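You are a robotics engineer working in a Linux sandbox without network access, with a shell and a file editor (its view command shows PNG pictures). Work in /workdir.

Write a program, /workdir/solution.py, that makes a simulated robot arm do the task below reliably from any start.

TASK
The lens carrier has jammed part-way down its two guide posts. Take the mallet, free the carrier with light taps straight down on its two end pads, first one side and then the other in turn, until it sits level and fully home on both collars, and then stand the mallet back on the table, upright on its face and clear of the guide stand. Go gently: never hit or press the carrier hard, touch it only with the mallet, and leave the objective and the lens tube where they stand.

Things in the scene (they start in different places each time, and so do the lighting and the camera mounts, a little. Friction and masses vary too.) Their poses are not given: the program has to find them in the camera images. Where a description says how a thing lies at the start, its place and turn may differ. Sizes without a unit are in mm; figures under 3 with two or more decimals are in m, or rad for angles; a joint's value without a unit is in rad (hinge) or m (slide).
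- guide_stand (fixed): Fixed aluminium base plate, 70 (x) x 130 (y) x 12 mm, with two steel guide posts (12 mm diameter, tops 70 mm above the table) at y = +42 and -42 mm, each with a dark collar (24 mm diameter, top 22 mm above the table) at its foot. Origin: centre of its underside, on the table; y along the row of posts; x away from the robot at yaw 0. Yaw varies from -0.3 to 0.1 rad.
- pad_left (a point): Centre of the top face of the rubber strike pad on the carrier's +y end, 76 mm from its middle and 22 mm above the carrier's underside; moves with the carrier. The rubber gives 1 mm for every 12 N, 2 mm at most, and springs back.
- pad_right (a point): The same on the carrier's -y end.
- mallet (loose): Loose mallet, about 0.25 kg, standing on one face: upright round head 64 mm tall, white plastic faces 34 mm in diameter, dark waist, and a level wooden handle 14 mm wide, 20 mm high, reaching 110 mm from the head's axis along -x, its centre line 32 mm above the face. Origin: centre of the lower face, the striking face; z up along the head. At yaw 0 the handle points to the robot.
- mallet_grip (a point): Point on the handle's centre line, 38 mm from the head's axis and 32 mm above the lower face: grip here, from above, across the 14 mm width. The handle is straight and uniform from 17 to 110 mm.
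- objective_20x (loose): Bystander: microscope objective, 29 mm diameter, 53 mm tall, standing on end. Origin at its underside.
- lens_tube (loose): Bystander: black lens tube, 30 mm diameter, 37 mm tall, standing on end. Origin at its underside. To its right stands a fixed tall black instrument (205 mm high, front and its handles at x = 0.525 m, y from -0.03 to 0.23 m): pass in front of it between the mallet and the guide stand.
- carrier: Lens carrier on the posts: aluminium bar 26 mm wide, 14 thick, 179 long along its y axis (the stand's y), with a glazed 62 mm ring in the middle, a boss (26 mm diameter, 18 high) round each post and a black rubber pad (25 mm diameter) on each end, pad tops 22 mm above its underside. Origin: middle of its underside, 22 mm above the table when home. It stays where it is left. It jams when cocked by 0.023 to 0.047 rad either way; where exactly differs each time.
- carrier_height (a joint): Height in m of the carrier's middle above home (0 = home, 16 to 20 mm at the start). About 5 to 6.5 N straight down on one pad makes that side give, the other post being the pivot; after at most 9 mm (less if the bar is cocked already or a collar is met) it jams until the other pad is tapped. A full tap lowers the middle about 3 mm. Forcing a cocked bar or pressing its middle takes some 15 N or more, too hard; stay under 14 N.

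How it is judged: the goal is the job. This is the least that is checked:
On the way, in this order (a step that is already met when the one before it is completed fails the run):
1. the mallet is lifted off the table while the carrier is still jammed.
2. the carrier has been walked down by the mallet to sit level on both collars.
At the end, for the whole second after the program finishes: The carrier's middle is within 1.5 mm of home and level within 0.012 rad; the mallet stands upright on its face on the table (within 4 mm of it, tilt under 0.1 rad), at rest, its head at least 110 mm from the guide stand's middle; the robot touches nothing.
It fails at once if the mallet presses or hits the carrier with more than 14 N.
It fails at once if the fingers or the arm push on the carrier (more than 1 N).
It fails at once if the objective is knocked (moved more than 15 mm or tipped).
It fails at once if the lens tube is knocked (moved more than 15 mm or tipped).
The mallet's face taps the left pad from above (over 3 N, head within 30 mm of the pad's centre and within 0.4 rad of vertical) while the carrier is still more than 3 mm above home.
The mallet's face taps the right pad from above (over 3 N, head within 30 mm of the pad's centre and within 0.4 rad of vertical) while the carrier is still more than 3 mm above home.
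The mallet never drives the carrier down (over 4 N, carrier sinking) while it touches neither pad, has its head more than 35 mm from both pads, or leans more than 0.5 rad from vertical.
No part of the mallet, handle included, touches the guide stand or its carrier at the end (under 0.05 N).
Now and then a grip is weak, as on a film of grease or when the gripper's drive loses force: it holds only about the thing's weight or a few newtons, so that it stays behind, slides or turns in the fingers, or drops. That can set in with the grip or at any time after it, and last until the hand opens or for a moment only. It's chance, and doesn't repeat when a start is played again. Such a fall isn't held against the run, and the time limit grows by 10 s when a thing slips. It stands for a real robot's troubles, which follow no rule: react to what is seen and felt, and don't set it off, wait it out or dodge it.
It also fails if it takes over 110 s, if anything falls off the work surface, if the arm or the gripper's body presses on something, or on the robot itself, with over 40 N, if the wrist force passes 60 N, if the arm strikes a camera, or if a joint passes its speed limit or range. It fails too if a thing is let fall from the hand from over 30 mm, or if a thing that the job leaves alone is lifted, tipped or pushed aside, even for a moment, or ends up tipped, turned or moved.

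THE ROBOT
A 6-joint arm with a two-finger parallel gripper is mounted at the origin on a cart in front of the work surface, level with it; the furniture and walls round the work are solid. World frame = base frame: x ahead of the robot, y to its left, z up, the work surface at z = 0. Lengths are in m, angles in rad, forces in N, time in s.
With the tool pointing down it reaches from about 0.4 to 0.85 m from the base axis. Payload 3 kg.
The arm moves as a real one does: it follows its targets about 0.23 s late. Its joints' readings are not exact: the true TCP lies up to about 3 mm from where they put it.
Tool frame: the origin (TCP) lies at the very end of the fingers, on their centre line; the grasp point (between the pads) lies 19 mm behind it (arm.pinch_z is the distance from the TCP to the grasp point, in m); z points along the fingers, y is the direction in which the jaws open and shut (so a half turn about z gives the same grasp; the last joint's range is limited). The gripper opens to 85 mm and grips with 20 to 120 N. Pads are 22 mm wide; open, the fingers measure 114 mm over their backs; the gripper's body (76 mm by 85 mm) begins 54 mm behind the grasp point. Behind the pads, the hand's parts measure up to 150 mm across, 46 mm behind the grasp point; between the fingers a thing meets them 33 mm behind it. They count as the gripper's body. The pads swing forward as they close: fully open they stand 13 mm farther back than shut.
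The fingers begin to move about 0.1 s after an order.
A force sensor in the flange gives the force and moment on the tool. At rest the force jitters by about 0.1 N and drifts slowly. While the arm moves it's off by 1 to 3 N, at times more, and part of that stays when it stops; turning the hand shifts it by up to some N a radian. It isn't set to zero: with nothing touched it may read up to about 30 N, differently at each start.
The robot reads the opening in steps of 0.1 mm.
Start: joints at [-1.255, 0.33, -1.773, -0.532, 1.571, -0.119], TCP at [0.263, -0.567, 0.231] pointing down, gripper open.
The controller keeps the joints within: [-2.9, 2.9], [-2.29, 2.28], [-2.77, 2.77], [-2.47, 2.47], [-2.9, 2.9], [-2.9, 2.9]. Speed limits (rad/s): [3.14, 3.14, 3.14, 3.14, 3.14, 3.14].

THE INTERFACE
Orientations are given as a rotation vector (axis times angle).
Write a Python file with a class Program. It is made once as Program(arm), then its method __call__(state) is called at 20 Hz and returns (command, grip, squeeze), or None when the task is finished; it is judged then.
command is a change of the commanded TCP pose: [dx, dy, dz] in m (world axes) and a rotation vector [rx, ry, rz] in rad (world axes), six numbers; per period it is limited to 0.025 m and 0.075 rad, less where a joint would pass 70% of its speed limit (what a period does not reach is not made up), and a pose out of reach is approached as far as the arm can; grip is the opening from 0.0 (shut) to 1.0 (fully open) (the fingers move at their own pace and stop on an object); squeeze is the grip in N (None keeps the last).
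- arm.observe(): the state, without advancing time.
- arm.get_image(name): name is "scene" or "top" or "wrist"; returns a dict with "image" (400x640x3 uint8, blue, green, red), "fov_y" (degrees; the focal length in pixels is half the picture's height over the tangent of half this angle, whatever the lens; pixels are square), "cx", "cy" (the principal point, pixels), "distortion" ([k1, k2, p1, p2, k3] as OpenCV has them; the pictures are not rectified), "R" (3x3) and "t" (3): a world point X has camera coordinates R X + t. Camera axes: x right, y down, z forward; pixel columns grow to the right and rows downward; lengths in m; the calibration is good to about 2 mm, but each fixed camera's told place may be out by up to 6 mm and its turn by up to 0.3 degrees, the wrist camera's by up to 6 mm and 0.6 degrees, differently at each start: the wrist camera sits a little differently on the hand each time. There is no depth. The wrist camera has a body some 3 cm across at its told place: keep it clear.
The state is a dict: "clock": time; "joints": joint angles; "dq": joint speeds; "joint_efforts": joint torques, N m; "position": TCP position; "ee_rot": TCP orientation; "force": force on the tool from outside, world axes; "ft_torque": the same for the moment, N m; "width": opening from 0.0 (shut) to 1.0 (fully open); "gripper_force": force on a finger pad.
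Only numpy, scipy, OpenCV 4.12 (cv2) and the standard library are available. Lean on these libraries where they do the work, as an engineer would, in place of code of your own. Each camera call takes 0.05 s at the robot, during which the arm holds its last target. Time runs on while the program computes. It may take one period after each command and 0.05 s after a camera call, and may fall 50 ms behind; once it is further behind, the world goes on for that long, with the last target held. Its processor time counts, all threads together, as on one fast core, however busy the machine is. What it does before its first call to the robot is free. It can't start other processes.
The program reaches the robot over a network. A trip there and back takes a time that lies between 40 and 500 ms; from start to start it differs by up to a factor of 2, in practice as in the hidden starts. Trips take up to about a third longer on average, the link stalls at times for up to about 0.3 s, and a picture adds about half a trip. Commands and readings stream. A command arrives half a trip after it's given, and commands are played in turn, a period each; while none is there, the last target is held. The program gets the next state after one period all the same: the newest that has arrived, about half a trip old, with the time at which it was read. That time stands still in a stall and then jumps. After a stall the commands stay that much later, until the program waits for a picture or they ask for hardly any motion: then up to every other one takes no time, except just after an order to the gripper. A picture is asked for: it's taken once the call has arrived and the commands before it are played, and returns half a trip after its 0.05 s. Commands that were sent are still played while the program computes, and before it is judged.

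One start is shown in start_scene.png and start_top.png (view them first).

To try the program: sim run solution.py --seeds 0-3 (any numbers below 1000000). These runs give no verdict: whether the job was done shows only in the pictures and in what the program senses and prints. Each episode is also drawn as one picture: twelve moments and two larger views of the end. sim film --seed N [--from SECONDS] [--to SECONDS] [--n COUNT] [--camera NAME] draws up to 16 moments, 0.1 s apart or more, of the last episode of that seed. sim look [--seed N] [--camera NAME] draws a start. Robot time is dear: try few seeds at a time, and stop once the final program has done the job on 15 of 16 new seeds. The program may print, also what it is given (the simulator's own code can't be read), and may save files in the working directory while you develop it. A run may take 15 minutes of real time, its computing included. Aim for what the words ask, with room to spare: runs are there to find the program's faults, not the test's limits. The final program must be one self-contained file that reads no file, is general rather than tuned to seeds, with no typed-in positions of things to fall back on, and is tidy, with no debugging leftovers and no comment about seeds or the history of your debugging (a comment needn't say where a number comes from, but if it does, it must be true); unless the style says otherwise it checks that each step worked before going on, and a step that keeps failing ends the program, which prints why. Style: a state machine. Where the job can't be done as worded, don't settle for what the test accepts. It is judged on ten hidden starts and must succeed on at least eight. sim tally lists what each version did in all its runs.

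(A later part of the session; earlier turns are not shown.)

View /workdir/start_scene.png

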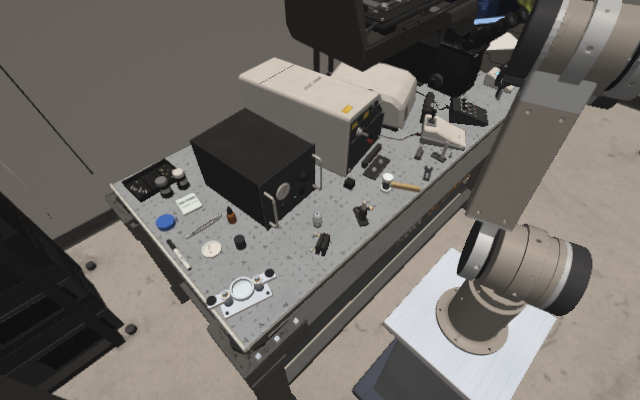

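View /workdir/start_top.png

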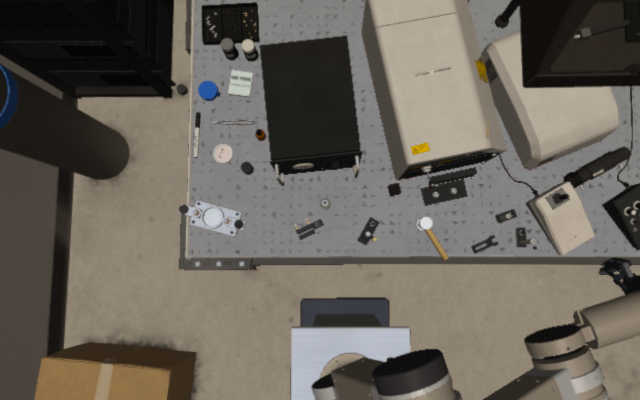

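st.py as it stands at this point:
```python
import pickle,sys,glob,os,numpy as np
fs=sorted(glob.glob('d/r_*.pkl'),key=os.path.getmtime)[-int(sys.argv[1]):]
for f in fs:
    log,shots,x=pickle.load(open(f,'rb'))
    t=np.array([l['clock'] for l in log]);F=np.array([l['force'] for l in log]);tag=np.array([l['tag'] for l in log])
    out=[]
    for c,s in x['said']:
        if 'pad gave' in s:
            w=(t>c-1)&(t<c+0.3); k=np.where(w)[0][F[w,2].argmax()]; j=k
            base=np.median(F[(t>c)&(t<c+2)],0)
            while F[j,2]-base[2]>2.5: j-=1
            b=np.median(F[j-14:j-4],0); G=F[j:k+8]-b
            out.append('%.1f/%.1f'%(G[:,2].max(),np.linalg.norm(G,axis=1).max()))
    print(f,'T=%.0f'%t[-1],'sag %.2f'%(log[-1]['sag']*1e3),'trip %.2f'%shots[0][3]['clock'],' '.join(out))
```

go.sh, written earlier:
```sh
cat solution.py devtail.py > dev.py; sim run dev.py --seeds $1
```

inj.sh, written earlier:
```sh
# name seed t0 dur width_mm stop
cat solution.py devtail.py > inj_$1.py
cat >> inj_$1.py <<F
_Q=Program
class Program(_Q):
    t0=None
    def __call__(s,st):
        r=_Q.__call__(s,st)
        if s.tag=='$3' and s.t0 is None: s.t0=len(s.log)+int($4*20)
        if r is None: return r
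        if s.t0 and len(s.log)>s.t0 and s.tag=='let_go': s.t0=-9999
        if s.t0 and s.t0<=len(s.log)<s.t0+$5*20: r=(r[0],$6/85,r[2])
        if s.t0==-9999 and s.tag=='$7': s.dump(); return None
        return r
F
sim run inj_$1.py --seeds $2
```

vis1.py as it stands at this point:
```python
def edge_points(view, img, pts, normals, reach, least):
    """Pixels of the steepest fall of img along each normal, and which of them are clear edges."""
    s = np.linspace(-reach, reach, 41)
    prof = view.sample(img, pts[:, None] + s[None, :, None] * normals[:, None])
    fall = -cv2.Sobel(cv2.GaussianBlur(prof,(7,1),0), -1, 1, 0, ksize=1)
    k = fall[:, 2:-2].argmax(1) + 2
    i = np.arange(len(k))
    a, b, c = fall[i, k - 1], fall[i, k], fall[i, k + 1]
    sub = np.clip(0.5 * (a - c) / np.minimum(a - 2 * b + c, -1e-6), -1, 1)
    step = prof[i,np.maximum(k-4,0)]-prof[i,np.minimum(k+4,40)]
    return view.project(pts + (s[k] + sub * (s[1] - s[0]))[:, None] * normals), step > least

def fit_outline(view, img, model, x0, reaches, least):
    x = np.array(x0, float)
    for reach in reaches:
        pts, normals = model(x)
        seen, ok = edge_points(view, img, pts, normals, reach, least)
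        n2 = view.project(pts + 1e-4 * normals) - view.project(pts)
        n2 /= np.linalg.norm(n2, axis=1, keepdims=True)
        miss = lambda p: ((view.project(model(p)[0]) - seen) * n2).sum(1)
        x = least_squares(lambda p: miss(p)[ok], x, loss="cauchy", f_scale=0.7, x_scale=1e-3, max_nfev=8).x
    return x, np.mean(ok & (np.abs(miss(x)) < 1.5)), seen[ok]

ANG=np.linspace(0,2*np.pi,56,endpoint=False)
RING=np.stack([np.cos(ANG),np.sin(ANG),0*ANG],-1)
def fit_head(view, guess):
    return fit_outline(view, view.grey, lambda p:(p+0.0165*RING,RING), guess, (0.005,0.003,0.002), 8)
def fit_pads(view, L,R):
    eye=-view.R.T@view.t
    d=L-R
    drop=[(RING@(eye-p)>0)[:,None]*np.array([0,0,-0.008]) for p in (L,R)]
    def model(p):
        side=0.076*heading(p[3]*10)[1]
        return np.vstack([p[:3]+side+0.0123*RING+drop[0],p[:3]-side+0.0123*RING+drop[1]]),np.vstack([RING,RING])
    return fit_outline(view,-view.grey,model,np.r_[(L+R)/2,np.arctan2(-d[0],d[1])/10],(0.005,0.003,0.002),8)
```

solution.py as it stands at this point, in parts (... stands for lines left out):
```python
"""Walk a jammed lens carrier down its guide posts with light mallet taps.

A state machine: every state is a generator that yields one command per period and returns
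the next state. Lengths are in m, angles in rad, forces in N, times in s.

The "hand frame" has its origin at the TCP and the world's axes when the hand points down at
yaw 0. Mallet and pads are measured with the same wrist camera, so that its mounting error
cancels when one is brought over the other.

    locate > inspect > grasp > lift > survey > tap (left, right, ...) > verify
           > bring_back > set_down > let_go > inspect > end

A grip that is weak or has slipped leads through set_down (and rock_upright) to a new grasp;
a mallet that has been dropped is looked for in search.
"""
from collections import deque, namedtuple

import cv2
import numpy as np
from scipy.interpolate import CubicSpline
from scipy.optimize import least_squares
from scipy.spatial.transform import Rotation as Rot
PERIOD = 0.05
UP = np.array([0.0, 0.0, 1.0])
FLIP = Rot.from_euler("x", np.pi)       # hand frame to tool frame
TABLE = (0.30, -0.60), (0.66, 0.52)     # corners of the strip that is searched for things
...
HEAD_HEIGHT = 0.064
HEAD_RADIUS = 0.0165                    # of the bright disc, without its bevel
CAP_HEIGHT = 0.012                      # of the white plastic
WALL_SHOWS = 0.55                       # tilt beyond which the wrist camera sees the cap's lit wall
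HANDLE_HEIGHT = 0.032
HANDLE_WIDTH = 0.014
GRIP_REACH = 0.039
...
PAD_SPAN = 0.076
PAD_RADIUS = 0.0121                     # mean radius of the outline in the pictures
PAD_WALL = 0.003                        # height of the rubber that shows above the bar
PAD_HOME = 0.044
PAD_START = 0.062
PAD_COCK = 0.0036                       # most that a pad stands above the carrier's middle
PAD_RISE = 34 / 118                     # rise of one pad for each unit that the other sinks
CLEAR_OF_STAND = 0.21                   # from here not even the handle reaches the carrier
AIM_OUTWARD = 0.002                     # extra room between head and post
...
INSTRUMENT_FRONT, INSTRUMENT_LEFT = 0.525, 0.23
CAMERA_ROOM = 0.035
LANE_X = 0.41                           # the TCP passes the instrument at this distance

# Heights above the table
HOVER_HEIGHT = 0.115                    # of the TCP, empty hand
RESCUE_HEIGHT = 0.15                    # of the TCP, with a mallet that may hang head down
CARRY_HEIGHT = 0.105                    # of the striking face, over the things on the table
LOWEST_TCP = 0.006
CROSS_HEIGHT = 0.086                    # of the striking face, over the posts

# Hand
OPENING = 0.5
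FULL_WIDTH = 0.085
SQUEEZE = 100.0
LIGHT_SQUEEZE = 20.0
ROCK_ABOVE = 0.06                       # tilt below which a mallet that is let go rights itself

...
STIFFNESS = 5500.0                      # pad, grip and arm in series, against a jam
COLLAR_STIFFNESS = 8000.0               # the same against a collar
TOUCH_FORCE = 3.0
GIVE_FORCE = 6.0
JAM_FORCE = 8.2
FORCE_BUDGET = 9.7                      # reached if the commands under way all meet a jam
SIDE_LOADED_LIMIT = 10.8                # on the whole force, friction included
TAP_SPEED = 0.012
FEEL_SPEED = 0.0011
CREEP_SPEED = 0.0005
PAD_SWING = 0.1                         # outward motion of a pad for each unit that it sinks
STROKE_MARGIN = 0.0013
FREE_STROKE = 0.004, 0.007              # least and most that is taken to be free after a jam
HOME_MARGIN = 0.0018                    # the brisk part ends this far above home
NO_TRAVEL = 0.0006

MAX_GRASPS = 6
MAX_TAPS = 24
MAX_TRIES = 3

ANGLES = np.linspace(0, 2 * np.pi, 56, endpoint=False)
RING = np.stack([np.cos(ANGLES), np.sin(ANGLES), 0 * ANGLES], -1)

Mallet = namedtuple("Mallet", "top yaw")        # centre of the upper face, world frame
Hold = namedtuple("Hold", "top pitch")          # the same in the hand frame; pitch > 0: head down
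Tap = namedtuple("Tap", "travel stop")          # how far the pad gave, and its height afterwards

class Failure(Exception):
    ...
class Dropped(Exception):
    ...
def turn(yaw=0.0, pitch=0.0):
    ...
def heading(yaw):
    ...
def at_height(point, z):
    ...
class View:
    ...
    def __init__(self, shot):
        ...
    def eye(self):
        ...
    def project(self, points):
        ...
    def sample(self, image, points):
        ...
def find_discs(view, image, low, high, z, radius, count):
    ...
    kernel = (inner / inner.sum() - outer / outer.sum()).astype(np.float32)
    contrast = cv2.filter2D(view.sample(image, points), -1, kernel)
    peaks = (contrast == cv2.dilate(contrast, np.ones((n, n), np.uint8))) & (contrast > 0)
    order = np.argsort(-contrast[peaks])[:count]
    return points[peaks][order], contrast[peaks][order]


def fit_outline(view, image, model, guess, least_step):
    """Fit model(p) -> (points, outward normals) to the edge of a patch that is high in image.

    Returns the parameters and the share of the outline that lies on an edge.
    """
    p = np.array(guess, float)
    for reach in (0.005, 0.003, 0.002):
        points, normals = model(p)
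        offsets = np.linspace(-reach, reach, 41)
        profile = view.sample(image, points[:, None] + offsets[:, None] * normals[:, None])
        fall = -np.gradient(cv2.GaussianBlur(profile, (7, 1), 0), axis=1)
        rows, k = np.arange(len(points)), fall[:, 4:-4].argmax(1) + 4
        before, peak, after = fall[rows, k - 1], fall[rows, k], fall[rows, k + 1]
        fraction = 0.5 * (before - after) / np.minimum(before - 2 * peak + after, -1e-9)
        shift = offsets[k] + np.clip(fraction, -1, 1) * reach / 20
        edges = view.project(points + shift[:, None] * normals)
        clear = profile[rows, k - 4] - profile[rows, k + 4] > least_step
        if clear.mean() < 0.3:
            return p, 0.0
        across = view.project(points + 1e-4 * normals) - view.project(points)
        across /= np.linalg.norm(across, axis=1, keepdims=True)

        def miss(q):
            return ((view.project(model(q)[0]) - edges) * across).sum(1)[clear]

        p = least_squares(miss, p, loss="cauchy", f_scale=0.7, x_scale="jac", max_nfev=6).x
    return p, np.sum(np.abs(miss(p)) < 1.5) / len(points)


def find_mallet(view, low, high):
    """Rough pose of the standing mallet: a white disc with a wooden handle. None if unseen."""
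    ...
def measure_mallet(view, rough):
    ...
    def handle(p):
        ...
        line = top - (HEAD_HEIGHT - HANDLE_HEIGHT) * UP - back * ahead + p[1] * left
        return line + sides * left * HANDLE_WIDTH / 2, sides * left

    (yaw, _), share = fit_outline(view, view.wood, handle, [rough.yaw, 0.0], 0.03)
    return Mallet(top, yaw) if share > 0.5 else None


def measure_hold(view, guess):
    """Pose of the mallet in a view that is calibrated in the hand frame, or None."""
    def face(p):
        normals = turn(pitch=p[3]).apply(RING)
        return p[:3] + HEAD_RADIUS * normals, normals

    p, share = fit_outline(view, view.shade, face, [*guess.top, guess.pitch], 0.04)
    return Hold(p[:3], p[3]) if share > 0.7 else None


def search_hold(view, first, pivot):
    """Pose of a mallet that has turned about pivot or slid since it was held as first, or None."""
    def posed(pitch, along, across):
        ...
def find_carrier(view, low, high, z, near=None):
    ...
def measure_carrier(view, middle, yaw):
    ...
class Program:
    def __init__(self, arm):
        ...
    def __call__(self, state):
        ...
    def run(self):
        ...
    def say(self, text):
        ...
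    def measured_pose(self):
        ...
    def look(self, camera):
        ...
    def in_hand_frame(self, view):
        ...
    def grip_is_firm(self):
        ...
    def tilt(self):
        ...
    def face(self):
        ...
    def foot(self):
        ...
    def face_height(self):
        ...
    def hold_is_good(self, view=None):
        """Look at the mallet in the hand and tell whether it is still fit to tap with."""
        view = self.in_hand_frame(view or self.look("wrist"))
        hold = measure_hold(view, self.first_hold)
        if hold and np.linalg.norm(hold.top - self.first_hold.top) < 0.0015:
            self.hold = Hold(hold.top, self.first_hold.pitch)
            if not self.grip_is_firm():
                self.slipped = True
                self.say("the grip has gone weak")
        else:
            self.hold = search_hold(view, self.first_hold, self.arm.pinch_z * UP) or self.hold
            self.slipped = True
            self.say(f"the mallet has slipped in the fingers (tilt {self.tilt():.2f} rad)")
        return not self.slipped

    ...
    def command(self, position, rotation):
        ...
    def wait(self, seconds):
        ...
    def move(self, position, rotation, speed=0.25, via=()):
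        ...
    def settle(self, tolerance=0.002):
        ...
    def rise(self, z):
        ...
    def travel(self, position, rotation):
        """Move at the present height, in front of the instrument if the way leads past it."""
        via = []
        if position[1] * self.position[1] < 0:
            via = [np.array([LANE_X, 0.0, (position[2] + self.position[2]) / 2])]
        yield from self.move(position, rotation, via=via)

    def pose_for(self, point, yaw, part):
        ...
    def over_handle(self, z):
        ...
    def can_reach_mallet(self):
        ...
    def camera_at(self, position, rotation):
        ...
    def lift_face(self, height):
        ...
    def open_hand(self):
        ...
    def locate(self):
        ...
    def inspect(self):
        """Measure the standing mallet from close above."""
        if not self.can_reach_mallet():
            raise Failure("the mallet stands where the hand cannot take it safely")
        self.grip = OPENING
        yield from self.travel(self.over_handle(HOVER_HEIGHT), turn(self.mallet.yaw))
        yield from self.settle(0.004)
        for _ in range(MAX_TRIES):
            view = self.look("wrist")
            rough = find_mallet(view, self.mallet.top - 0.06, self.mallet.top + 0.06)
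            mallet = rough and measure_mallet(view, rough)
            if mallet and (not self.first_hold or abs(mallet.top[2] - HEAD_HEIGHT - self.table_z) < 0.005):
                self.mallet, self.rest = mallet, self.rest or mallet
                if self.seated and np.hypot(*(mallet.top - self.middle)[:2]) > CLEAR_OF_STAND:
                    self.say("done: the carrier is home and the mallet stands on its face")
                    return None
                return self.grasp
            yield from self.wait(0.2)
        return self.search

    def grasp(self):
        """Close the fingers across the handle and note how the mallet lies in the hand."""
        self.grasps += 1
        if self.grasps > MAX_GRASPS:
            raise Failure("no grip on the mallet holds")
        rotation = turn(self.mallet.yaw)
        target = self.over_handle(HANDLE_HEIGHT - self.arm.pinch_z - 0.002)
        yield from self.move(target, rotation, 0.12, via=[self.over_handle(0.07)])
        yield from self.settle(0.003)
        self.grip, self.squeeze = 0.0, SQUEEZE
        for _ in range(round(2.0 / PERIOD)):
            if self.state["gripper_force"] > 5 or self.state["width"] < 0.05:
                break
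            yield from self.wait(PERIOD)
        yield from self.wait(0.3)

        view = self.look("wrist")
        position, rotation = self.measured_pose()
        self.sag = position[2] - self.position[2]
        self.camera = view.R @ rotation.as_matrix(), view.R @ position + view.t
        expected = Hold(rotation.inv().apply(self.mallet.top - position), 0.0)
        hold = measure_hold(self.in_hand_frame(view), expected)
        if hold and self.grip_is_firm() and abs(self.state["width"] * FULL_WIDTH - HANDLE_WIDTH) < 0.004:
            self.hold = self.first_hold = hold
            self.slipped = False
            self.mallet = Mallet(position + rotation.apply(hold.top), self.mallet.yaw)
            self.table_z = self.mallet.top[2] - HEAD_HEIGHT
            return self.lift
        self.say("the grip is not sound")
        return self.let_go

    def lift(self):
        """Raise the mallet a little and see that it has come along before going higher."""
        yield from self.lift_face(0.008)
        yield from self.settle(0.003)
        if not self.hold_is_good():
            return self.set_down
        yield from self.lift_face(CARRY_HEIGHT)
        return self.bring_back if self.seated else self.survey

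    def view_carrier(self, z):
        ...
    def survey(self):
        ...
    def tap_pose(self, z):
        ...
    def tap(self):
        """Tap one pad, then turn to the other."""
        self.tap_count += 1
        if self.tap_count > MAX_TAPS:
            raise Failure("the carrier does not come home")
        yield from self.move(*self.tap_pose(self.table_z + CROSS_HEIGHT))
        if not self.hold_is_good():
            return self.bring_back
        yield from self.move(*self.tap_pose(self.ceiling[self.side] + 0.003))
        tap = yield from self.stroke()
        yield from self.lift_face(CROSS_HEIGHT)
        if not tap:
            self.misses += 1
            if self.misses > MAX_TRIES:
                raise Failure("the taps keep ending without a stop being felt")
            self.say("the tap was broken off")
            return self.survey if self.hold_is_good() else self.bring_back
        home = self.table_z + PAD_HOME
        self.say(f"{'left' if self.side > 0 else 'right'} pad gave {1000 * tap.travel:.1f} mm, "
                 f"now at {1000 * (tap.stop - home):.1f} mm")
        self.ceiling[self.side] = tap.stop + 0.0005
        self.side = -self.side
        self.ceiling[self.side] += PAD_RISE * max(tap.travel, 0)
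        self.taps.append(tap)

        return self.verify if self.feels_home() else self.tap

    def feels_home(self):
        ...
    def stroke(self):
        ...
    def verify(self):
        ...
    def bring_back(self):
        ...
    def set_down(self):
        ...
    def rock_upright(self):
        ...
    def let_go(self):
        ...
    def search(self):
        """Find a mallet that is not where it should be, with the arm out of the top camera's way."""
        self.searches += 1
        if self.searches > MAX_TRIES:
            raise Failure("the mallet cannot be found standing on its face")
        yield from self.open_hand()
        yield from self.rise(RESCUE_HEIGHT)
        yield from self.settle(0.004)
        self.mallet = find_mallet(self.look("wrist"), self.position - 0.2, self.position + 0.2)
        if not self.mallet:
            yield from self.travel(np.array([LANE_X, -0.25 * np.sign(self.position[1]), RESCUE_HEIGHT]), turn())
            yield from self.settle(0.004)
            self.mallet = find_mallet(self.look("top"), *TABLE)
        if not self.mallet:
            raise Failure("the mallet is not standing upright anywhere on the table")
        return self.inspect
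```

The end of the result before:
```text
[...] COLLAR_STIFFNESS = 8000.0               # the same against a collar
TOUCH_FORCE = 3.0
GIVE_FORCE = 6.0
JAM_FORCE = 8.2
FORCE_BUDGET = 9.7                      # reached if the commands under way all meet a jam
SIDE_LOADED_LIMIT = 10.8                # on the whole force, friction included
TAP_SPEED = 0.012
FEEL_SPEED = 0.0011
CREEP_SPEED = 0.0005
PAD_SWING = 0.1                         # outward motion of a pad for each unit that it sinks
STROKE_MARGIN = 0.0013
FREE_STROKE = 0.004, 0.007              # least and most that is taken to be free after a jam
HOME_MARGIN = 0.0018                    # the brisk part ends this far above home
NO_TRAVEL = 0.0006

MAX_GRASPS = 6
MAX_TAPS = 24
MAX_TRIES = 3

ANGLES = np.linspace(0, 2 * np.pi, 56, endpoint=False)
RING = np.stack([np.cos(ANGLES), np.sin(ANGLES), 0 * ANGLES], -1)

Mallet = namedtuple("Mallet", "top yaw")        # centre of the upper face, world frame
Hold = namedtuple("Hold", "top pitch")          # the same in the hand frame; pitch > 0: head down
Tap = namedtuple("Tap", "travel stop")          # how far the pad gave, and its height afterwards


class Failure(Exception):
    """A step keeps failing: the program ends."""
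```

```bash
cd /workdir; python3 - <<'E'
s=open('solution.py').read()
def rep(a,b):
    global s
    assert s.count(a)==1,a
    s=s.replace(a,b)
chk='''        if not self.can_reach_mallet():
            raise Failure("the mallet stands where the hand cannot take it safely")
'''
rep(chk,'')
rep('''anywhere on the table")
''','''anywhere on the table")
'''+chk)
rep("        self.taps.append(tap)\n\n","        self.taps.append(tap)\n")
rep("LOWEST_TCP = 0.006\n","")
rep("over the posts\n","over the posts\nLOWEST_TCP = 0.006\n")
rep("yields one command per period and returns\nthe next state.","yields one command per period and returns\nthe next state.")
rep("Move at the present height, in front of the instrument if the way leads past it.","Move across the table, in front of the instrument if the way leads past it.")
rep("Raise the mallet a little and see that it has come along before going higher.","Raise the mallet a little and see that it has come along before going higher.")
open('solution.py','w').write(s)
E
cat > mg.py <<'E'
import solution as S
from solution import *
import pickle,glob,os,sys
orig=S.fit_outline; SH=[]
def fo(*a):
    r=orig(*a);SH.append(r[1]);return r
S.fit_outline=fo
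for f in sorted(glob.glob('d/r_*.pkl'),key=os.path.getmtime)[-int(sys.argv[1]):]:
  log,shots,x=pickle.load(open(f,'rb'))
  if not any('done' in s or 'verify' in s for c,s in x['said']): continue
  k=find_carrier(View(shots[0][2]),*TABLE,.062);m=find_mallet(View(shots[0][2]),*TABLE);hs=[];d=[];cs=[];ms=[]
  for n,tag,c,st,p in shots[1:]:
    v=View(c)
    if tag in('survey','verify'):
      k=measure_carrier(v,*find_carrier(v,k[0]-.13,k[0]+.13,x['table_z']+(.062 if tag=='survey' else .044),k));cs.append(SH[-1])
    if tag=='inspect': m=measure_mallet(v,find_mallet(v,m.top-.06,m.top+.06));ms+=SH[-2:]
    if tag=='grasp':
      R=Rot.from_rotvec(st['ee_rot'])*FLIP.inv();v.R,v.t=x['camera'];first=measure_hold(v,Hold(R.inv().apply(m.top-st['position']),0))
    if tag in('lift','survey','tap','bring_back'):
      v.R,v.t=x['camera'];h=measure_hold(v,first);hs.append(SH[-1]);d.append(np.linalg.norm(h.top-first.top))
  F=np.array([l['position']+(Rot.from_rotvec(l['ee_rot'])*FLIP.inv()).apply(first.top-.064*UP) for l in log if l['tag'] in('tap','verify')])
  cl=min(np.hypot(np.maximum(np.hypot(*(F-k[0]-sg*.042*heading(k[1])[1])[:,:2].T)-.023,0),np.maximum(F[:,2]-x['table_z']-.071,0)).min() for sg in(1,-1))
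  print(f,'post %.1f'%(cl*1e3),'hold share %.2f dev %.2f'%(min(hs),max(d)*1e3),'pads %.2f mallet %.2f'%(min(cs),min(ms)))
E
python3 mg.py 21
```

```text
d/r_0.965_1799222236.pkl post 12.2 hold share 0.96 dev 0.68 pads 1.00 mallet 0.93
d/r_7.882_1799222236.pkl post 11.5 hold share 1.00 dev 0.28 pads 1.00 mallet 1.00
d/r_6.118_1799222236.pkl post 11.4 hold share 0.98 dev 0.38 pads 1.00 mallet 0.89
d/r_9.360_1799222236.pkl post 11.7 hold share 0.96 dev 0.17 pads 1.00 mallet 0.96
d/r_2.745_1799222287.pkl post 11.8 hold share 0.91 dev 0.24 pads 1.00 mallet 0.98
d/r_8.633_1799222414.pkl post 12.5 hold share 0.96 dev 0.27 pads 1.00 mallet 1.00
Traceback (most recent call last):
  File "/workdir/mg.py", line 16, in <module>
    if tag=='inspect': m=measure_mallet(v,find_mallet(v,m.top-.06,m.top+.06));ms+=SH[-2:]
                                                        ^^^^^
AttributeError: 'NoneType' object has no attribute 'top'
```

```bash
cd /workdir; sed -i "s/if tag=='inspect': m=measure_mallet(v,find_mallet(v,m.top-.06,m.top+.06));ms+=SH\[-2:\]/if tag=='inspect':\n      r=find_mallet(v,m.top-.06,m.top+.06);q=r and measure_mallet(v,r);ms+=SH[-2:];m=q or m\n      if not q: print('FAIL',st['clock'],r,SH[-2:],m);cv2.imwrite('m.png',cv2.resize(c['image'][80:330,230:480],None,fx=3,fy=3))/" mg.py; python3 mg.py 21
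```

View /workdir/m.png

```text
d/r_0.965_1799222236.pkl post 12.2 hold share 0.96 dev 0.68 pads 1.00 mallet 0.93
d/r_7.882_1799222236.pkl post 11.5 hold share 1.00 dev 0.28 pads 1.00 mallet 1.00
d/r_6.118_1799222236.pkl post 11.4 hold share 0.98 dev 0.38 pads 1.00 mallet 0.89
d/r_9.360_1799222236.pkl post 11.7 hold share 0.96 dev 0.17 pads 1.00 mallet 0.96
d/r_2.745_1799222287.pkl post 11.8 hold share 0.91 dev 0.24 pads 1.00 mallet 0.98
d/r_8.633_1799222414.pkl post 12.5 hold share 0.96 dev 0.27 pads 1.00 mallet 1.00
FAIL 3.3917 Mallet(top=array([ 0.454, -0.122,  0.064]), yaw=np.float64(0.48840734641018324)) [np.float64(1.0), np.float64(0.5535714285714286)] Mallet(top=array([ 0.458, -0.12 ,  0.064]), yaw=np.float64(0.518407346410183))
d/r_7.983_1799222414.pkl post 11.7 hold share 0.91 dev 0.26 pads 1.00 mallet 0.55
d/r_9.465_1799222414.pkl post 11.8 hold share 0.98 dev 0.61 pads 1.00 mallet 0.97
d/r_1.984_1799222414.pkl post 12.0 hold share 1.00 dev 0.20 pads 1.00 mallet 0.87
d/r_1.543_1799222467.pkl post 12.7 hold share 0.98 dev 0.55 pads 1.00 mallet 1.00
d/r_3.292_1799222469.pkl post 12.3 hold share 0.96 dev 0.22 pads 1.00 mallet 0.97
d/r_1.430_1799222474.pkl post 12.5 hold share 0.93 dev 0.27 pads 1.00 mallet 0.93
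d/r_0.808_1799222471.pkl post 11.8 hold share 0.98 dev 0.25 pads 1.00 mallet 0.98
d/r_0.308_1799222822.pkl post 12.2 hold share 0.95 dev 0.46 pads 0.96 mallet 1.00
d/r_0.965_1799222950.pkl post 12.5 hold share 0.95 dev 0.41 pads 1.00 mallet 0.90
d/r_0.808_1799223156.pkl post 11.5 hold share 0.96 dev 0.24 pads 1.00 mallet 1.00
d/r_1.984_1799223157.pkl post 12.3 hold share 1.00 dev 0.26 pads 1.00 mallet 0.90
d/r_0.308_1799223156.pkl post 12.7 hold share 0.96 dev 0.27 pads 0.96 mallet 1.00
```

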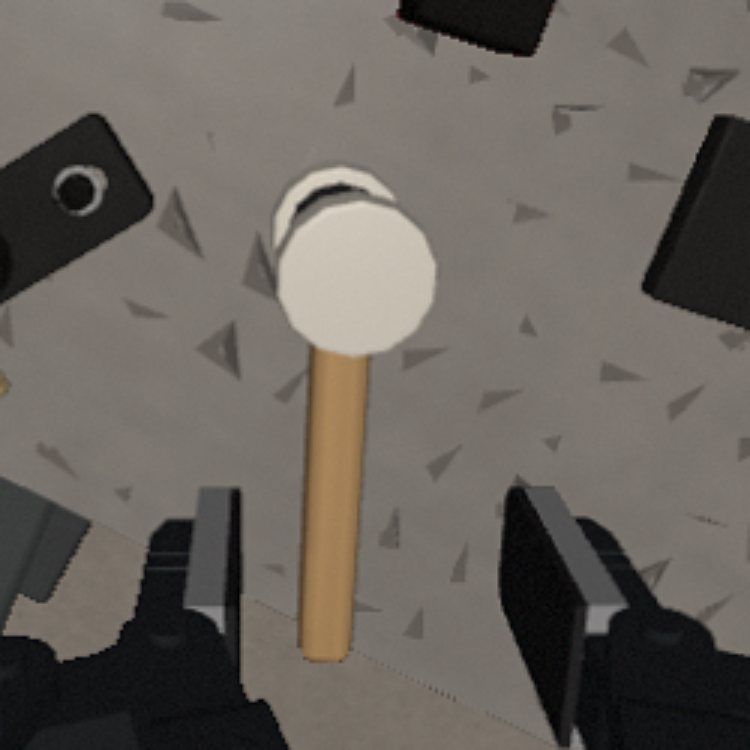

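```bash
cd /workdir; sed -i 's/for reach in (0.005, 0.003, 0.002):/for reach, scatter in ((0.005, 2.0), (0.004, 1.0), (0.003, 0.7), (0.002, 0.7)):/; s/f_scale=0.7, x_scale="jac", max_nfev=6/f_scale=scatter, x_scale="jac", max_nfev=10/' solution.py; python3 mg.py 21; python3 -c "
from solution import *
import pickle,time
for f,i in (('d/r_9.677_1799222620.pkl',6),('d/r_9.677_1799223112.pkl',7),('d/r_9.677_1799223112.pkl',8)):
  log,shots,x=pickle.load(open(f,'rb'))
  def V(i):
    v=View(shots[i][2]);v.R,v.t=x['camera'];return v
  t=time.process_time();first=measure_hold(V(2),Hold(np.array([.039,0,.044]),0));print(time.process_time()-t,search_hold(V(i),first,.0187*UP))"
```

```text
d/r_0.965_1799222236.pkl post 12.5 hold share 0.96 dev 0.35 pads 1.00 mallet 0.90
d/r_7.882_1799222236.pkl post 11.5 hold share 1.00 dev 0.29 pads 1.00 mallet 1.00
d/r_6.118_1799222236.pkl post 11.4 hold share 0.98 dev 0.33 pads 1.00 mallet 0.89
d/r_9.360_1799222236.pkl post 11.7 hold share 0.96 dev 0.19 pads 1.00 mallet 0.96
d/r_2.745_1799222287.pkl post 11.8 hold share 0.93 dev 0.24 pads 1.00 mallet 0.98
d/r_8.633_1799222414.pkl post 12.5 hold share 0.96 dev 0.27 pads 1.00 mallet 1.00
d/r_7.983_1799222414.pkl post 11.7 hold share 0.71 dev 3.84 pads 1.00 mallet 0.95
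d/r_9.465_1799222414.pkl post 11.8 hold share 0.98 dev 0.61 pads 1.00 mallet 1.00
d/r_1.984_1799222414.pkl post 12.0 hold share 1.00 dev 0.24 pads 1.00 mallet 0.87
d/r_1.543_1799222467.pkl post 12.7 hold share 0.98 dev 0.50 pads 1.00 mallet 1.00
d/r_3.292_1799222469.pkl post 12.3 hold share 0.96 dev 0.23 pads 1.00 mallet 0.93
d/r_1.430_1799222474.pkl post 12.5 hold share 0.71 dev 3.80 pads 1.00 mallet 0.93
d/r_0.808_1799222471.pkl post 11.8 hold share 0.96 dev 0.24 pads 1.00 mallet 1.00
d/r_0.308_1799222822.pkl post 12.2 hold share 0.95 dev 0.47 pads 0.96 mallet 1.00
d/r_0.965_1799222950.pkl post 12.6 hold share 0.95 dev 0.28 pads 1.00 mallet 0.90
d/r_0.808_1799223156.pkl post 11.5 hold share 0.96 dev 0.24 pads 1.00 mallet 1.00
d/r_1.984_1799223157.pkl post 12.3 hold share 1.00 dev 0.24 pads 1.00 mallet 0.90
d/r_0.308_1799223156.pkl post 12.7 hold share 0.96 dev 0.26 pads 0.96 mallet 1.00
0.027127373999999982 Hold(top=array([ 0.04558548, -0.0001709 , -0.01145387]), pitch=np.float64(1.1252097967329577))
0.02332329199999994 Hold(top=array([ 0.04485082, -0.00017052, -0.00963046]), pitch=np.float64(1.0570524086666737))
0.022873820000000045 Hold(top=array([ 0.04029195, -0.00013579,  0.04309616]), pitch=np.float64(0.06419949322943858))
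```

```bash
cd /workdir; python3 - <<'E'
s=open('solution.py').read()
def rep(a,b):
    global s
    assert s.count(a)==1,a
    s=s.replace(a,b)
rep("for reach, scatter in ((0.005, 2.0), (0.004, 1.0), (0.003, 0.7), (0.002, 0.7)):","for reach in reaches:")
rep("f_scale=scatter","f_scale=0.7")
rep("def fit_outline(view, image, model, guess, least_step):","def fit_outline(view, image, model, guess, least_step, reaches=WIDE_SEARCH):")
rep("    Returns the parameters and","    Edges are sought within each of reaches in turn.\n    Returns the parameters and")
rep("def measure_hold(view, guess):","def measure_hold(view, guess, reaches=WIDE_SEARCH):")
rep("[*guess.top, guess.pitch], 0.04)","[*guess.top, guess.pitch], 0.04, reaches)")
rep("measure_hold(view, self.first_hold)","measure_hold(view, self.first_hold, NARROW_SEARCH)")
rep("ANGLES = np","WIDE_SEARCH = 0.004, 0.003, 0.002, 0.002, 0.0015    # how far from an outline its edge is sought\nNARROW_SEARCH = 0.0015, 0.0015\nANGLES = np")
open('solution.py','w').write(s)
E
cat > pt.py <<'E'
import solution as S
from solution import *
import pickle,glob,os
rng=np.random.default_rng(0)
H=[];G=[]
for f in glob.glob('d/r_*.pkl'):
  log,shots,x=pickle.load(open(f,'rb'))
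  if not any('verify' in s for c,s in x['said']): continue
  m=find_mallet(View(shots[0][2]),*TABLE)
  for n,tag,c,st,p in shots[1:]:
    if tag=='inspect':
      v=View(c);r=find_mallet(v,m.top-.06,m.top+.06);m=measure_mallet(v,r) or m;H.append((v,r))
    if tag=='grasp':
      v=View(c);R=Rot.from_rotvec(st['ee_rot'])*FLIP.inv();v.R,v.t=x['camera'];G.append((v,R.inv().apply(m.top-st['position'])))
for W in ((.005,.003,.002),(.004,.003,.002,.002,.0015),(.005,.005,.003,.002,.0015),(.003,.003,.002,.002,.0015)):
  S.fit_outline.__defaults__=(W,)
  a=[];b=[]
  for v,r in H:
    for k in range(4):
      a.append(S.fit_outline(v,v.shade,lambda p:(p+HEAD_RADIUS*RING,RING),r.top+rng.uniform(-1,1,3)*[.001,.001,0],.04)[1])
  for v,g in G:
    h0=measure_hold(v,Hold(g,0),W)
    for k in range(4):
      h=measure_hold(v,Hold(g+rng.uniform(-1,1,3)*[.0015,.003,.001],0),W);b.append(np.linalg.norm(h.top-h0.top)*1e3 if h and h0 else 99)
  print(W,len(a),np.sort(a)[:6].round(2),np.sort(b)[-6:].round(2))
E
python3 pt.py; sed -i 's/h=measure_hold(v,first)/h=measure_hold(v,first,NARROW_SEARCH)/' mg.py; python3 mg.py 21
```

```text
(0.005, 0.003, 0.002) 188 [0.89 0.89 0.89 0.89 0.91 0.91] [6.0e-02 6.0e-02 6.0e-02 9.0e-02 1.1e-01 9.9e+01]
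(0.004, 0.003, 0.002, 0.002, 0.0015) 188 [0.93 0.93 0.93 0.93 0.96 0.96] [7.0e-02 8.0e-02 9.9e+01 9.9e+01 9.9e+01 9.9e+01]
(0.005, 0.005, 0.003, 0.002, 0.0015) 188 [0.93 0.93 0.93 0.93 0.96 0.96] [0.01 0.01 0.01 0.01 0.01 0.02]
(0.003, 0.003, 0.002, 0.002, 0.0015) 188 [0.93 0.93 0.93 0.95 0.96 0.96] [99. 99. 99. 99. 99. 99.]
d/r_0.965_1799222236.pkl post 12.5 hold share 0.98 dev 0.35 pads 1.00 mallet 0.90
d/r_7.882_1799222236.pkl post 11.5 hold share 1.00 dev 0.28 pads 1.00 mallet 1.00
d/r_6.118_1799222236.pkl post 11.4 hold share 0.98 dev 0.30 pads 1.00 mallet 0.95
d/r_9.360_1799222236.pkl post 11.7 hold share 0.96 dev 0.21 pads 1.00 mallet 1.00
d/r_2.745_1799222287.pkl post 11.8 hold share 0.96 dev 0.20 pads 1.00 mallet 1.00
d/r_8.633_1799222414.pkl post 12.6 hold share 0.98 dev 0.26 pads 1.00 mallet 1.00
d/r_7.983_1799222414.pkl post 11.7 hold share 0.93 dev 0.26 pads 0.99 mallet 0.98
d/r_9.465_1799222414.pkl post 11.8 hold share 1.00 dev 0.59 pads 1.00 mallet 0.97
d/r_1.984_1799222414.pkl post 12.0 hold share 1.00 dev 0.23 pads 1.00 mallet 1.00
d/r_1.543_1799222467.pkl post 12.7 hold share 0.98 dev 0.60 pads 1.00 mallet 1.00
d/r_3.292_1799222469.pkl post 12.3 hold share 0.96 dev 0.27 pads 1.00 mallet 0.97
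d/r_1.430_1799222474.pkl post 12.5 hold share 0.96 dev 0.27 pads 1.00 mallet 1.00
d/r_0.808_1799222471.pkl post 11.8 hold share 0.98 dev 0.26 pads 1.00 mallet 1.00
d/r_0.308_1799222822.pkl post 12.2 hold share 0.96 dev 0.48 pads 0.97 mallet 1.00
d/r_0.965_1799222950.pkl post 12.6 hold share 0.96 dev 0.28 pads 1.00 mallet 0.93
d/r_0.808_1799223156.pkl post 11.5 hold share 0.96 dev 0.25 pads 1.00 mallet 1.00
d/r_1.984_1799223157.pkl post 12.3 hold share 1.00 dev 0.22 pads 1.00 mallet 0.97
d/r_0.308_1799223156.pkl post 12.7 hold share 0.98 dev 0.25 pads 0.99 mallet 1.00
```

```bash
cd /workdir; python3 - <<'E'
s=open('solution.py').read()
def rep(a,b):
    global s
    assert s.count(a)==1,a
    s=s.replace(a,b)
rep("0.004, 0.003, 0.002, 0.002, 0.0015 ","0.005, 0.005, 0.003, 0.002, 0.0015 ")
rep("Hold(p[:3], p[3]) if share > 0.7","Hold(p[:3], p[3]) if share > 0.8")
rep('''        expected = Hold(rotation.inv().apply(self.mallet.top - position), 0.0)
        hold = measure_hold(self.in_hand_frame(view), expected)
''','''        expected = rotation.inv().apply(self.mallet.top - position)
        for shift in (0.0, 0.005, -0.005):      # the closing fingers may have pushed it sideways
            hold = measure_hold(self.in_hand_frame(view), Hold(expected + [0, shift, 0], 0.0))
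            if hold:
                break
''')
open('solution.py','w').write(s)
E
sh inj.sh d 101 lift 0 99 13.93 survey | grep -v locate; sim run solution.py --seeds 2000-2007 > f1.txt; grep -vE "  (tap|locate|inspect|lift|survey|verify|bring_back|set_down|let_go|grasp)$|drawn|printed" f1.txt | sed 's/ pad gave//; s/, now at/ @/' | awk '/ (left|right) /{printf "%s%s@%s ", substr($3,1,1),$4,$7; next}{print}'
```

```text
seed 101: ran (22.95 s, 0.45 s of it while the program computed)
  peaks (forces smoothed over 0.04 s; joint_speed as a share of its limit): {'wrist_N': 4.71, 'joint_speed': 0.32}
  printed:
    /workdir/d/r_8.633_1799223442.pkl
       0.2 s  inspect
       3.5 s  grasp
       6.1 s  lift
       7.2 s  the mallet has slipped in the fingers (tilt 0.10 rad)
       7.2 s  set_down
      10.0 s  rock_upright
      10.4 s  the mallet has slipped in the fingers (tilt -0.02 rad)
      10.4 s  let_go
      11.6 s  inspect
      12.5 s  grasp
      15.1 s  the grip is not sound
      15.1 s  let_go
      16.3 s  inspect
      17.2 s  grasp
      19.8 s  lift
      21.5 s  survey
seed 101 drawn, picture: /workdir/pics/film_29_101.png
1 run
seed 2000: ran (78.06 s, 0.08 s of it while the program computed)
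  peaks (forces smoothed over 0.04 s; joint_speed as a share of its limit): {'wrist_N': 14.18, 'joint_speed': 0.34}
      10.9 s  the carrier is 20.5 mm above home
l2.6@15.9 r8.5@12.9 l8.0@9.7 r8.5@6.7 l7.9@3.7 r7.9@0.7 l4.4@1.2 r0.3@1.2       68.3 s  the carrier is 1.8 mm above home
      76.7 s  done: the carrier is home and the mallet stands on its face
seed 2001: ran (73.77 s, 0.05 s of it while the program computed)
  peaks (forces smoothed over 0.04 s; joint_speed as a share of its limit): {'wrist_N': 12.96, 'joint_speed': 0.33}
      10.1 s  the carrier is 20.0 mm above home
l2.2@16.4 r8.5@12.3 l7.1@10.4 r8.0@6.4 l8.2@4.4 r8.3@0.3 l5.7@0.9 r0.3@1.1       64.8 s  the carrier is 1.1 mm above home
      72.4 s  done: the carrier is home and the mallet stands on its face
seed 2002: ran (77.34 s, 0.06 s of it while the program computed)
  peaks (forces smoothed over 0.04 s; joint_speed as a share of its limit): {'wrist_N': 14.63, 'joint_speed': 0.31}
      10.7 s  the carrier is 18.9 mm above home
l3.9@13.9 r8.2@11.7 l8.0@8.0 r8.5@5.7 l7.9@1.8 r7.6@0.5 l2.0@1.3 r-0.3@1.1       67.4 s  the carrier is 1.3 mm above home
      76.0 s  done: the carrier is home and the mallet stands on its face
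seed 2003: ran (80.92 s, 0.09 s of it while the program computed)
  peaks (forces smoothed over 0.04 s; joint_speed as a share of its limit): {'wrist_N': 12.47, 'joint_speed': 0.3}
      11.0 s  the carrier is 18.7 mm above home
l4.0@13.7 r8.7@11.0 l8.1@7.6 r8.5@5.0 l8.0@1.5 r7.5@-0.1 l2.1@0.8 r-0.3@0.8       70.6 s  the carrier is 1.3 mm above home
      79.5 s  done: the carrier is home and the mallet stands on its face
seed 2004: ran (70.88 s, 0.06 s of it while the program computed)
  peaks (forces smoothed over 0.04 s; joint_speed as a share of its limit): {'wrist_N': 14.23, 'joint_speed': 0.41}
      11.2 s  the carrier is 19.4 mm above home
l2.5@15.3 r8.3@11.9 l8.2@9.4 r8.3@5.8 l8.2@3.2 r8.0@-0.1 l3.9@1.2 r-0.4@1.0       61.3 s  the carrier is 1.7 mm above home
      69.5 s  done: the carrier is home and the mallet stands on its face
seed 2005: ran (78.01 s, 0.07 s of it while the program computed)
  peaks (forces smoothed over 0.04 s; joint_speed as a share of its limit): {'wrist_N': 12.62, 'joint_speed': 0.48}
      10.6 s  the carrier is 19.1 mm above home
l3.7@15.4 r8.5@11.4 l8.3@9.1 r8.4@5.4 l8.2@3.1 r8.0@-0.5 l4.2@0.8 r-0.4@0.8       68.7 s  the carrier is 1.0 mm above home
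      76.6 s  done: the carrier is home and the mallet stands on its face
seed 2006: ran (75.01 s, 0.05 s of it while the program computed)
  peaks (forces smoothed over 0.04 s; joint_speed as a share of its limit): {'wrist_N': 9.03, 'joint_speed': 0.3}
      10.2 s  the carrier is 18.7 mm above home
l6.2@14.0 r8.5@11.0 l8.0@8.0 r8.3@4.9 l8.2@1.9 r7.4@-0.1 l2.6@1.1 r-0.5@0.8       65.6 s  the carrier is 0.9 mm above home
      73.7 s  done: the carrier is home and the mallet stands on its face
seed 2007: ran (76.75 s)
  peaks (forces smoothed over 0.04 s; joint_speed as a share of its limit): {'wrist_N': 9.71, 'joint_speed': 0.29}
      10.5 s  the carrier is 19.4 mm above home
l4.3@13.9 r8.8@11.9 l8.1@8.0 r8.5@6.0 l8.1@1.8 r8.7@-0.5 l3.4@0.4 r0.1@0.4       67.2 s  the carrier is 0.8 mm above home
      75.4 s  done: the carrier is home and the mallet stands on its face
8 run
```

```bash
cd /workdir; sim run solution.py --seeds 2008-2015 > f2.txt; grep -vE "  (tap|locate|inspect|lift|survey|verify|bring_back|set_down|let_go|grasp)$|drawn|printed" f2.txt | sed 's/ pad gave//; s/, now at/ @/' | awk '/ (left|right) /{printf "%s%s@%s ", substr($3,1,1),$4,$7; next}{print}'; sh go.sh 2002,2004 | grep -E "peaks|ran"; python3 st.py 2; python3 -c "
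import pickle,glob,os,numpy as np
for f in sorted(glob.glob('d/r_*.pkl'),key=os.path.getmtime)[-2:]:
  log=pickle.load(open(f,'rb'))[0];F=np.array([l['force'] for l in log if l['tag'] in('set_down','let_go')]);print('set-down peak %.1f'%np.linalg.norm(F-np.median(F[:40],0),axis=1).max())"
```

```text
seed 2008: ran (76.38 s)
  peaks (forces smoothed over 0.04 s; joint_speed as a share of its limit): {'wrist_N': 12.46, 'joint_speed': 0.29}
       4.8 s  the grip is not sound
      14.7 s  the carrier is 19.3 mm above home
l3.6@16.3 r8.5@11.2 l8.4@10.3 r8.1@5.3 l8.4@4.1 r8.1@-0.6 l5.4@0.9 r-0.4@0.9       67.3 s  the carrier is 1.1 mm above home
      75.0 s  done: the carrier is home and the mallet stands on its face
seed 2009: ran (83.64 s)
  peaks (forces smoothed over 0.04 s; joint_speed as a share of its limit): {'wrist_N': 12.69, 'joint_speed': 0.41}
      11.1 s  the carrier is 19.2 mm above home
l2.9@15.1 r8.7@11.9 l8.2@8.9 r8.7@5.9 l8.5@2.4 r8.5@-0.3 l3.6@1.1 r-0.2@0.6       73.4 s  the carrier is 1.2 mm above home
      82.2 s  done: the carrier is home and the mallet stands on its face
seed 2010: ran (77.83 s, 0.05 s of it while the program computed)
  peaks (forces smoothed over 0.04 s; joint_speed as a share of its limit): {'wrist_N': 13.84, 'joint_speed': 0.33}
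      11.0 s  the carrier is 20.1 mm above home
l2.7@16.5 r8.3@11.9 l8.5@10.5 r8.2@5.8 l8.3@4.4 r8.3@-0.4 l5.3@1.3 r-0.3@0.9       68.0 s  the carrier is 1.7 mm above home
      76.4 s  done: the carrier is home and the mallet stands on its face
seed 2011: ran (73.07 s, 0.14 s of it while the program computed)
  peaks (forces smoothed over 0.04 s; joint_speed as a share of its limit): {'wrist_N': 14.38, 'joint_speed': 0.51}
      10.9 s  the carrier is 19.5 mm above home
l2.5@16.7 r8.1@11.8 l8.4@10.6 r8.4@5.6 l8.3@4.5 r8.0@-0.3 l5.2@1.3 r-0.3@1.1       63.9 s  the carrier is 1.4 mm above home
      71.7 s  done: the carrier is home and the mallet stands on its face
seed 2012: ran (72.63 s, 0.05 s of it while the program computed)
  peaks (forces smoothed over 0.04 s; joint_speed as a share of its limit): {'wrist_N': 11.29, 'joint_speed': 0.32}
      10.0 s  the carrier is 19.1 mm above home
l4.7@14.9 r8.4@11.8 l8.3@8.5 r8.4@5.5 l8.2@2.5 r7.7@0.1 l3.4@1.1 r-0.4@1.2       63.4 s  the carrier is 1.1 mm above home
      71.2 s  done: the carrier is home and the mallet stands on its face
seed 2013: ran (71.62 s, 0.07 s of it while the program computed)
  peaks (forces smoothed over 0.04 s; joint_speed as a share of its limit): {'wrist_N': 10.96, 'joint_speed': 0.28}
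      10.1 s  the carrier is 18.9 mm above home
l3.2@15.8 r8.2@11.0 l8.4@9.7 r8.0@4.8 l8.2@3.6 r7.6@-0.7 l5.0@0.6 r-0.4@0.5       62.6 s  the carrier is 0.7 mm above home
      70.3 s  done: the carrier is home and the mallet stands on its face
seed 2014: ran (72.84 s, 0.09 s of it while the program computed)
  peaks (forces smoothed over 0.04 s; joint_speed as a share of its limit): {'wrist_N': 12.19, 'joint_speed': 0.34}
      10.2 s  the carrier is 20.0 mm above home
l4.1@16.3 r8.5@11.9 l8.3@10.0 r8.3@5.7 l8.4@4.0 r8.3@-0.4 l4.9@1.3 r-0.4@1.0       63.6 s  the carrier is 1.4 mm above home
      71.5 s  done: the carrier is home and the mallet stands on its face
seed 2015: ran (74.86 s, 0.05 s of it while the program computed)
  peaks (forces smoothed over 0.04 s; joint_speed as a share of its limit): {'wrist_N': 13.17, 'joint_speed': 0.4}
      10.6 s  the carrier is 19.4 mm above home
l2.2@15.8 r8.4@11.4 l8.3@9.8 r8.2@5.1 l8.5@3.6 r7.9@-0.5 l4.5@1.1 r-0.3@0.7       66.1 s  the carrier is 1.2 mm above home
      73.5 s  done: the carrier is home and the mallet stands on its face
8 run
seed 2002: ran (76.53 s, 0.05 s of it while the program computed)
  peaks (forces smoothed over 0.04 s; joint_speed as a share of its limit): {'wrist_N': 14.18, 'joint_speed': 0.31}
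seed 2004: ran (70.95 s, 0.12 s of it while the program computed)
  peaks (forces smoothed over 0.04 s; joint_speed as a share of its limit): {'wrist_N': 14.23, 'joint_speed': 0.41}
d/r_0.790_1799223883.pkl T=69 sag 0.65 trip 0.19 9.1/9.2 8.7/9.8 9.2/9.7 9.6/10.4 9.1/9.7 9.5/9.9 10.0/10.6 9.3/10.4
d/r_1.187_1799223883.pkl T=75 sag 0.59 trip 0.22 9.2/10.3 9.4/11.2 8.9/9.8 9.8/10.8 10.0/11.3 9.8/11.1 9.8/10.4 10.0/11.9
set-down peak 16.6
set-down peak 16.8
```

```bash
cd /workdir; python3 -c "
import cv2,glob,numpy as np
im=[]
for s in range(2000,2016):
  f=sorted(glob.glob(f'pics/film_*_{s}.png'))[0];a=cv2.imread(f)
  im.append(np.hstack([cv2.resize(a[780:1030,230:430],(160,200)),cv2.resize(a[850:1000,720:1100],(506,200))]))
im+=[im[0]*0]*2
cv2.imwrite('m.png',np.vstack([np.hstack(im[i:i+3]) for i in range(0,18,3)]))"; sim tally | tail -9; grep -nE "seed|SC\b|pickle|open\(" solution.py; wc -l solution.py
```

View /workdir/m.png

```text
version 8, inj_a.py: 1 runs, on seeds 4; peak wrist force 20 N, highest fall 0 mm, largest shift of a thing to be left alone 0 mm
version 9, inj_a.py: 1 runs, on seeds 4; peak wrist force 9 N, highest fall 0 mm, largest shift of a thing to be left alone 0 mm
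version 10, inj_b.py: 1 runs, on seeds 8; peak wrist force 12 N, highest fall 0 mm, largest shift of a thing to be left alone 0 mm
version 11, inj_c.py: 1 runs, on seeds 1; peak wrist force 11 N, highest fall 19 mm, largest shift of a thing to be left alone 0 mm
version 12, inj_a.py: 1 runs, on seeds 4; peak wrist force 9 N, highest fall 0 mm, largest shift of a thing to be left alone 0 mm
version 13, dev.py: 3 runs, on seeds 8,103,106; peak wrist force 13 N, highest fall 0 mm, largest shift of a thing to be left alone 0 mm
version 14, inj_d.py: 1 runs, on seeds 101; peak wrist force 5 N, highest fall 0 mm, largest shift of a thing to be left alone 0 mm
version 15, solution.py as it stands: 16 runs, on seeds 2000-2015; peak wrist force 15 N, highest fall 0 mm, largest shift of a thing to be left alone 0 mm
version 16, dev.py: 2 runs, on seeds 2002,2004; peak wrist force 14 N, highest fall 0 mm, largest shift of a thing to be left alone 0 mm
769 solution.py
```

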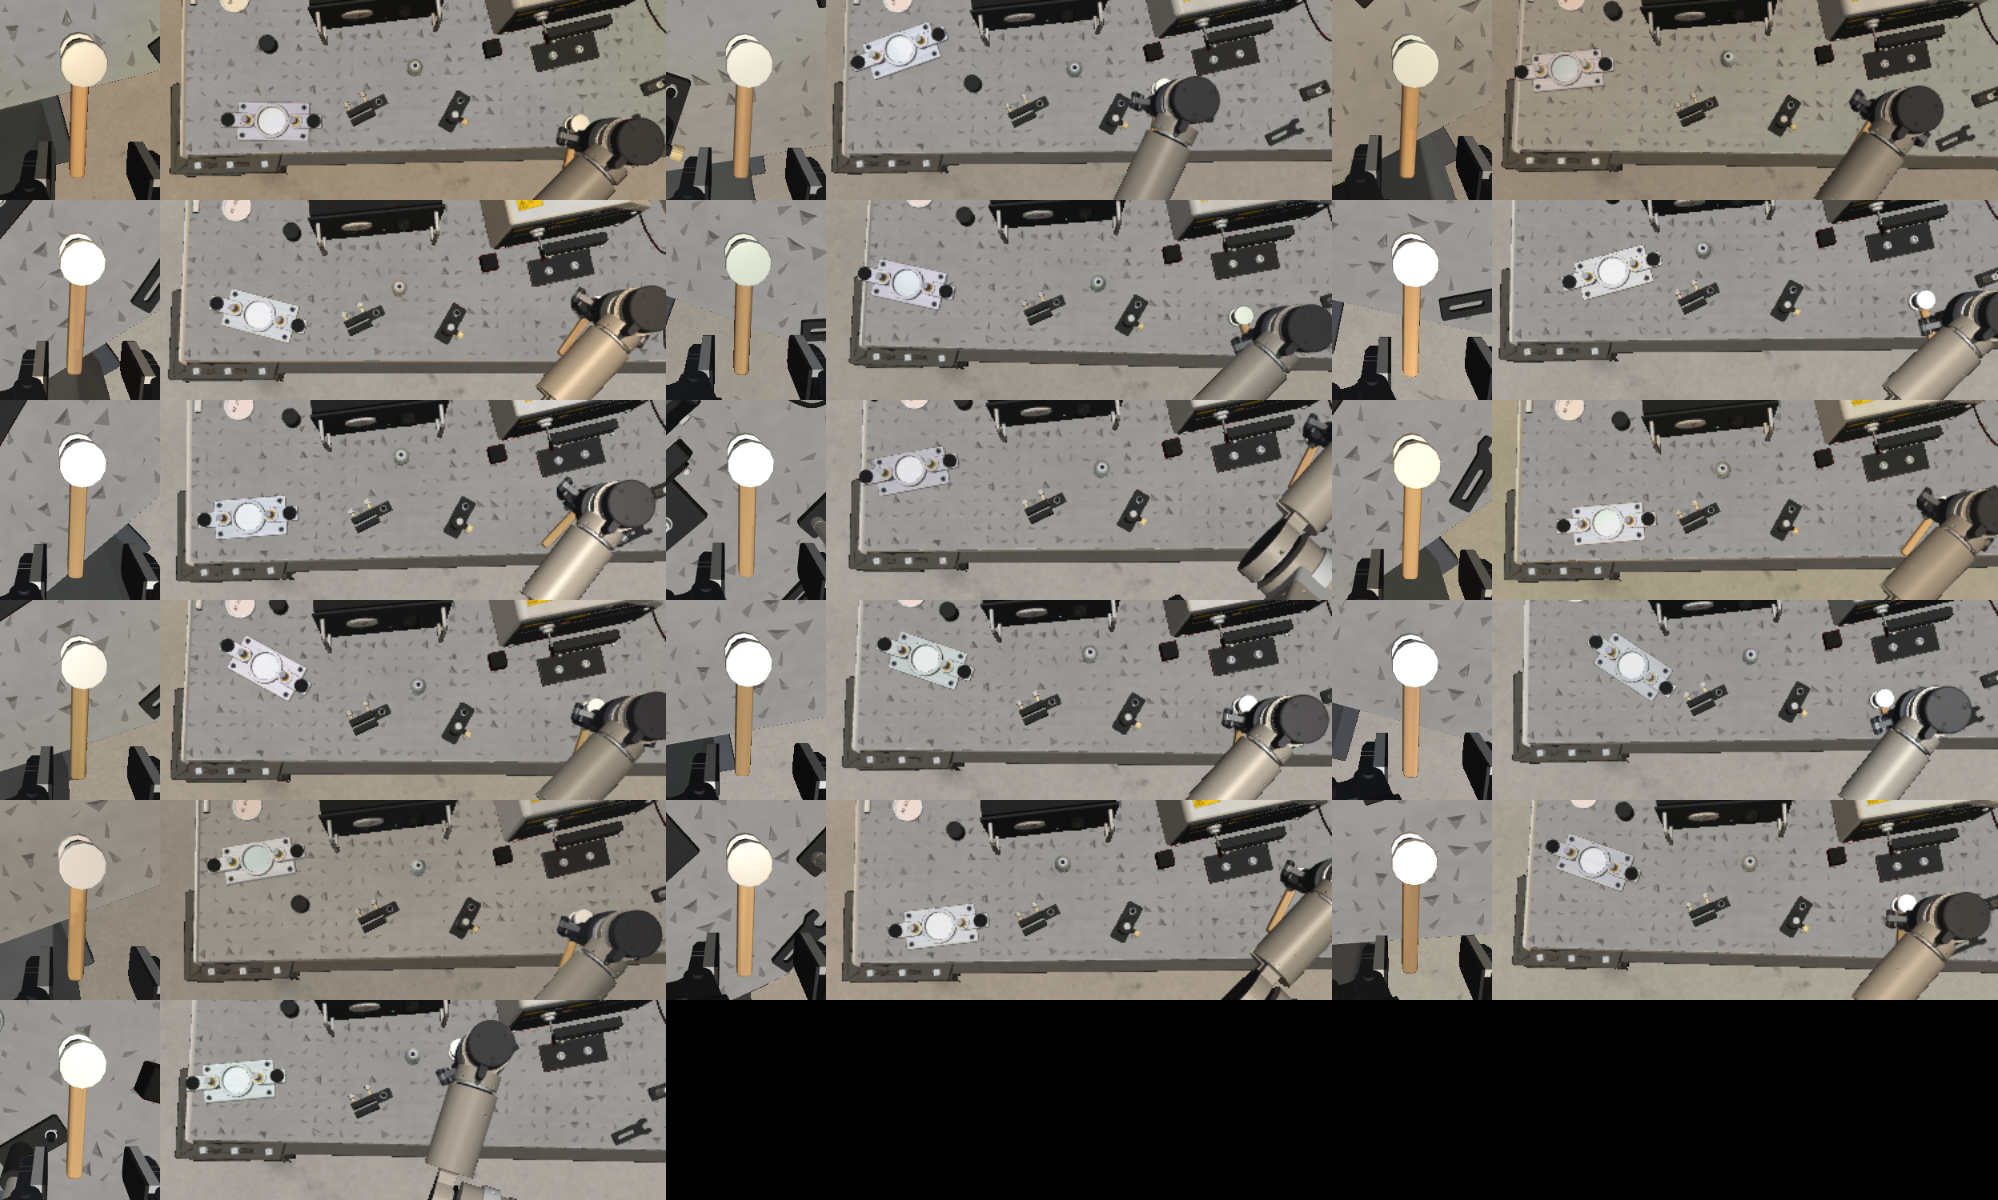

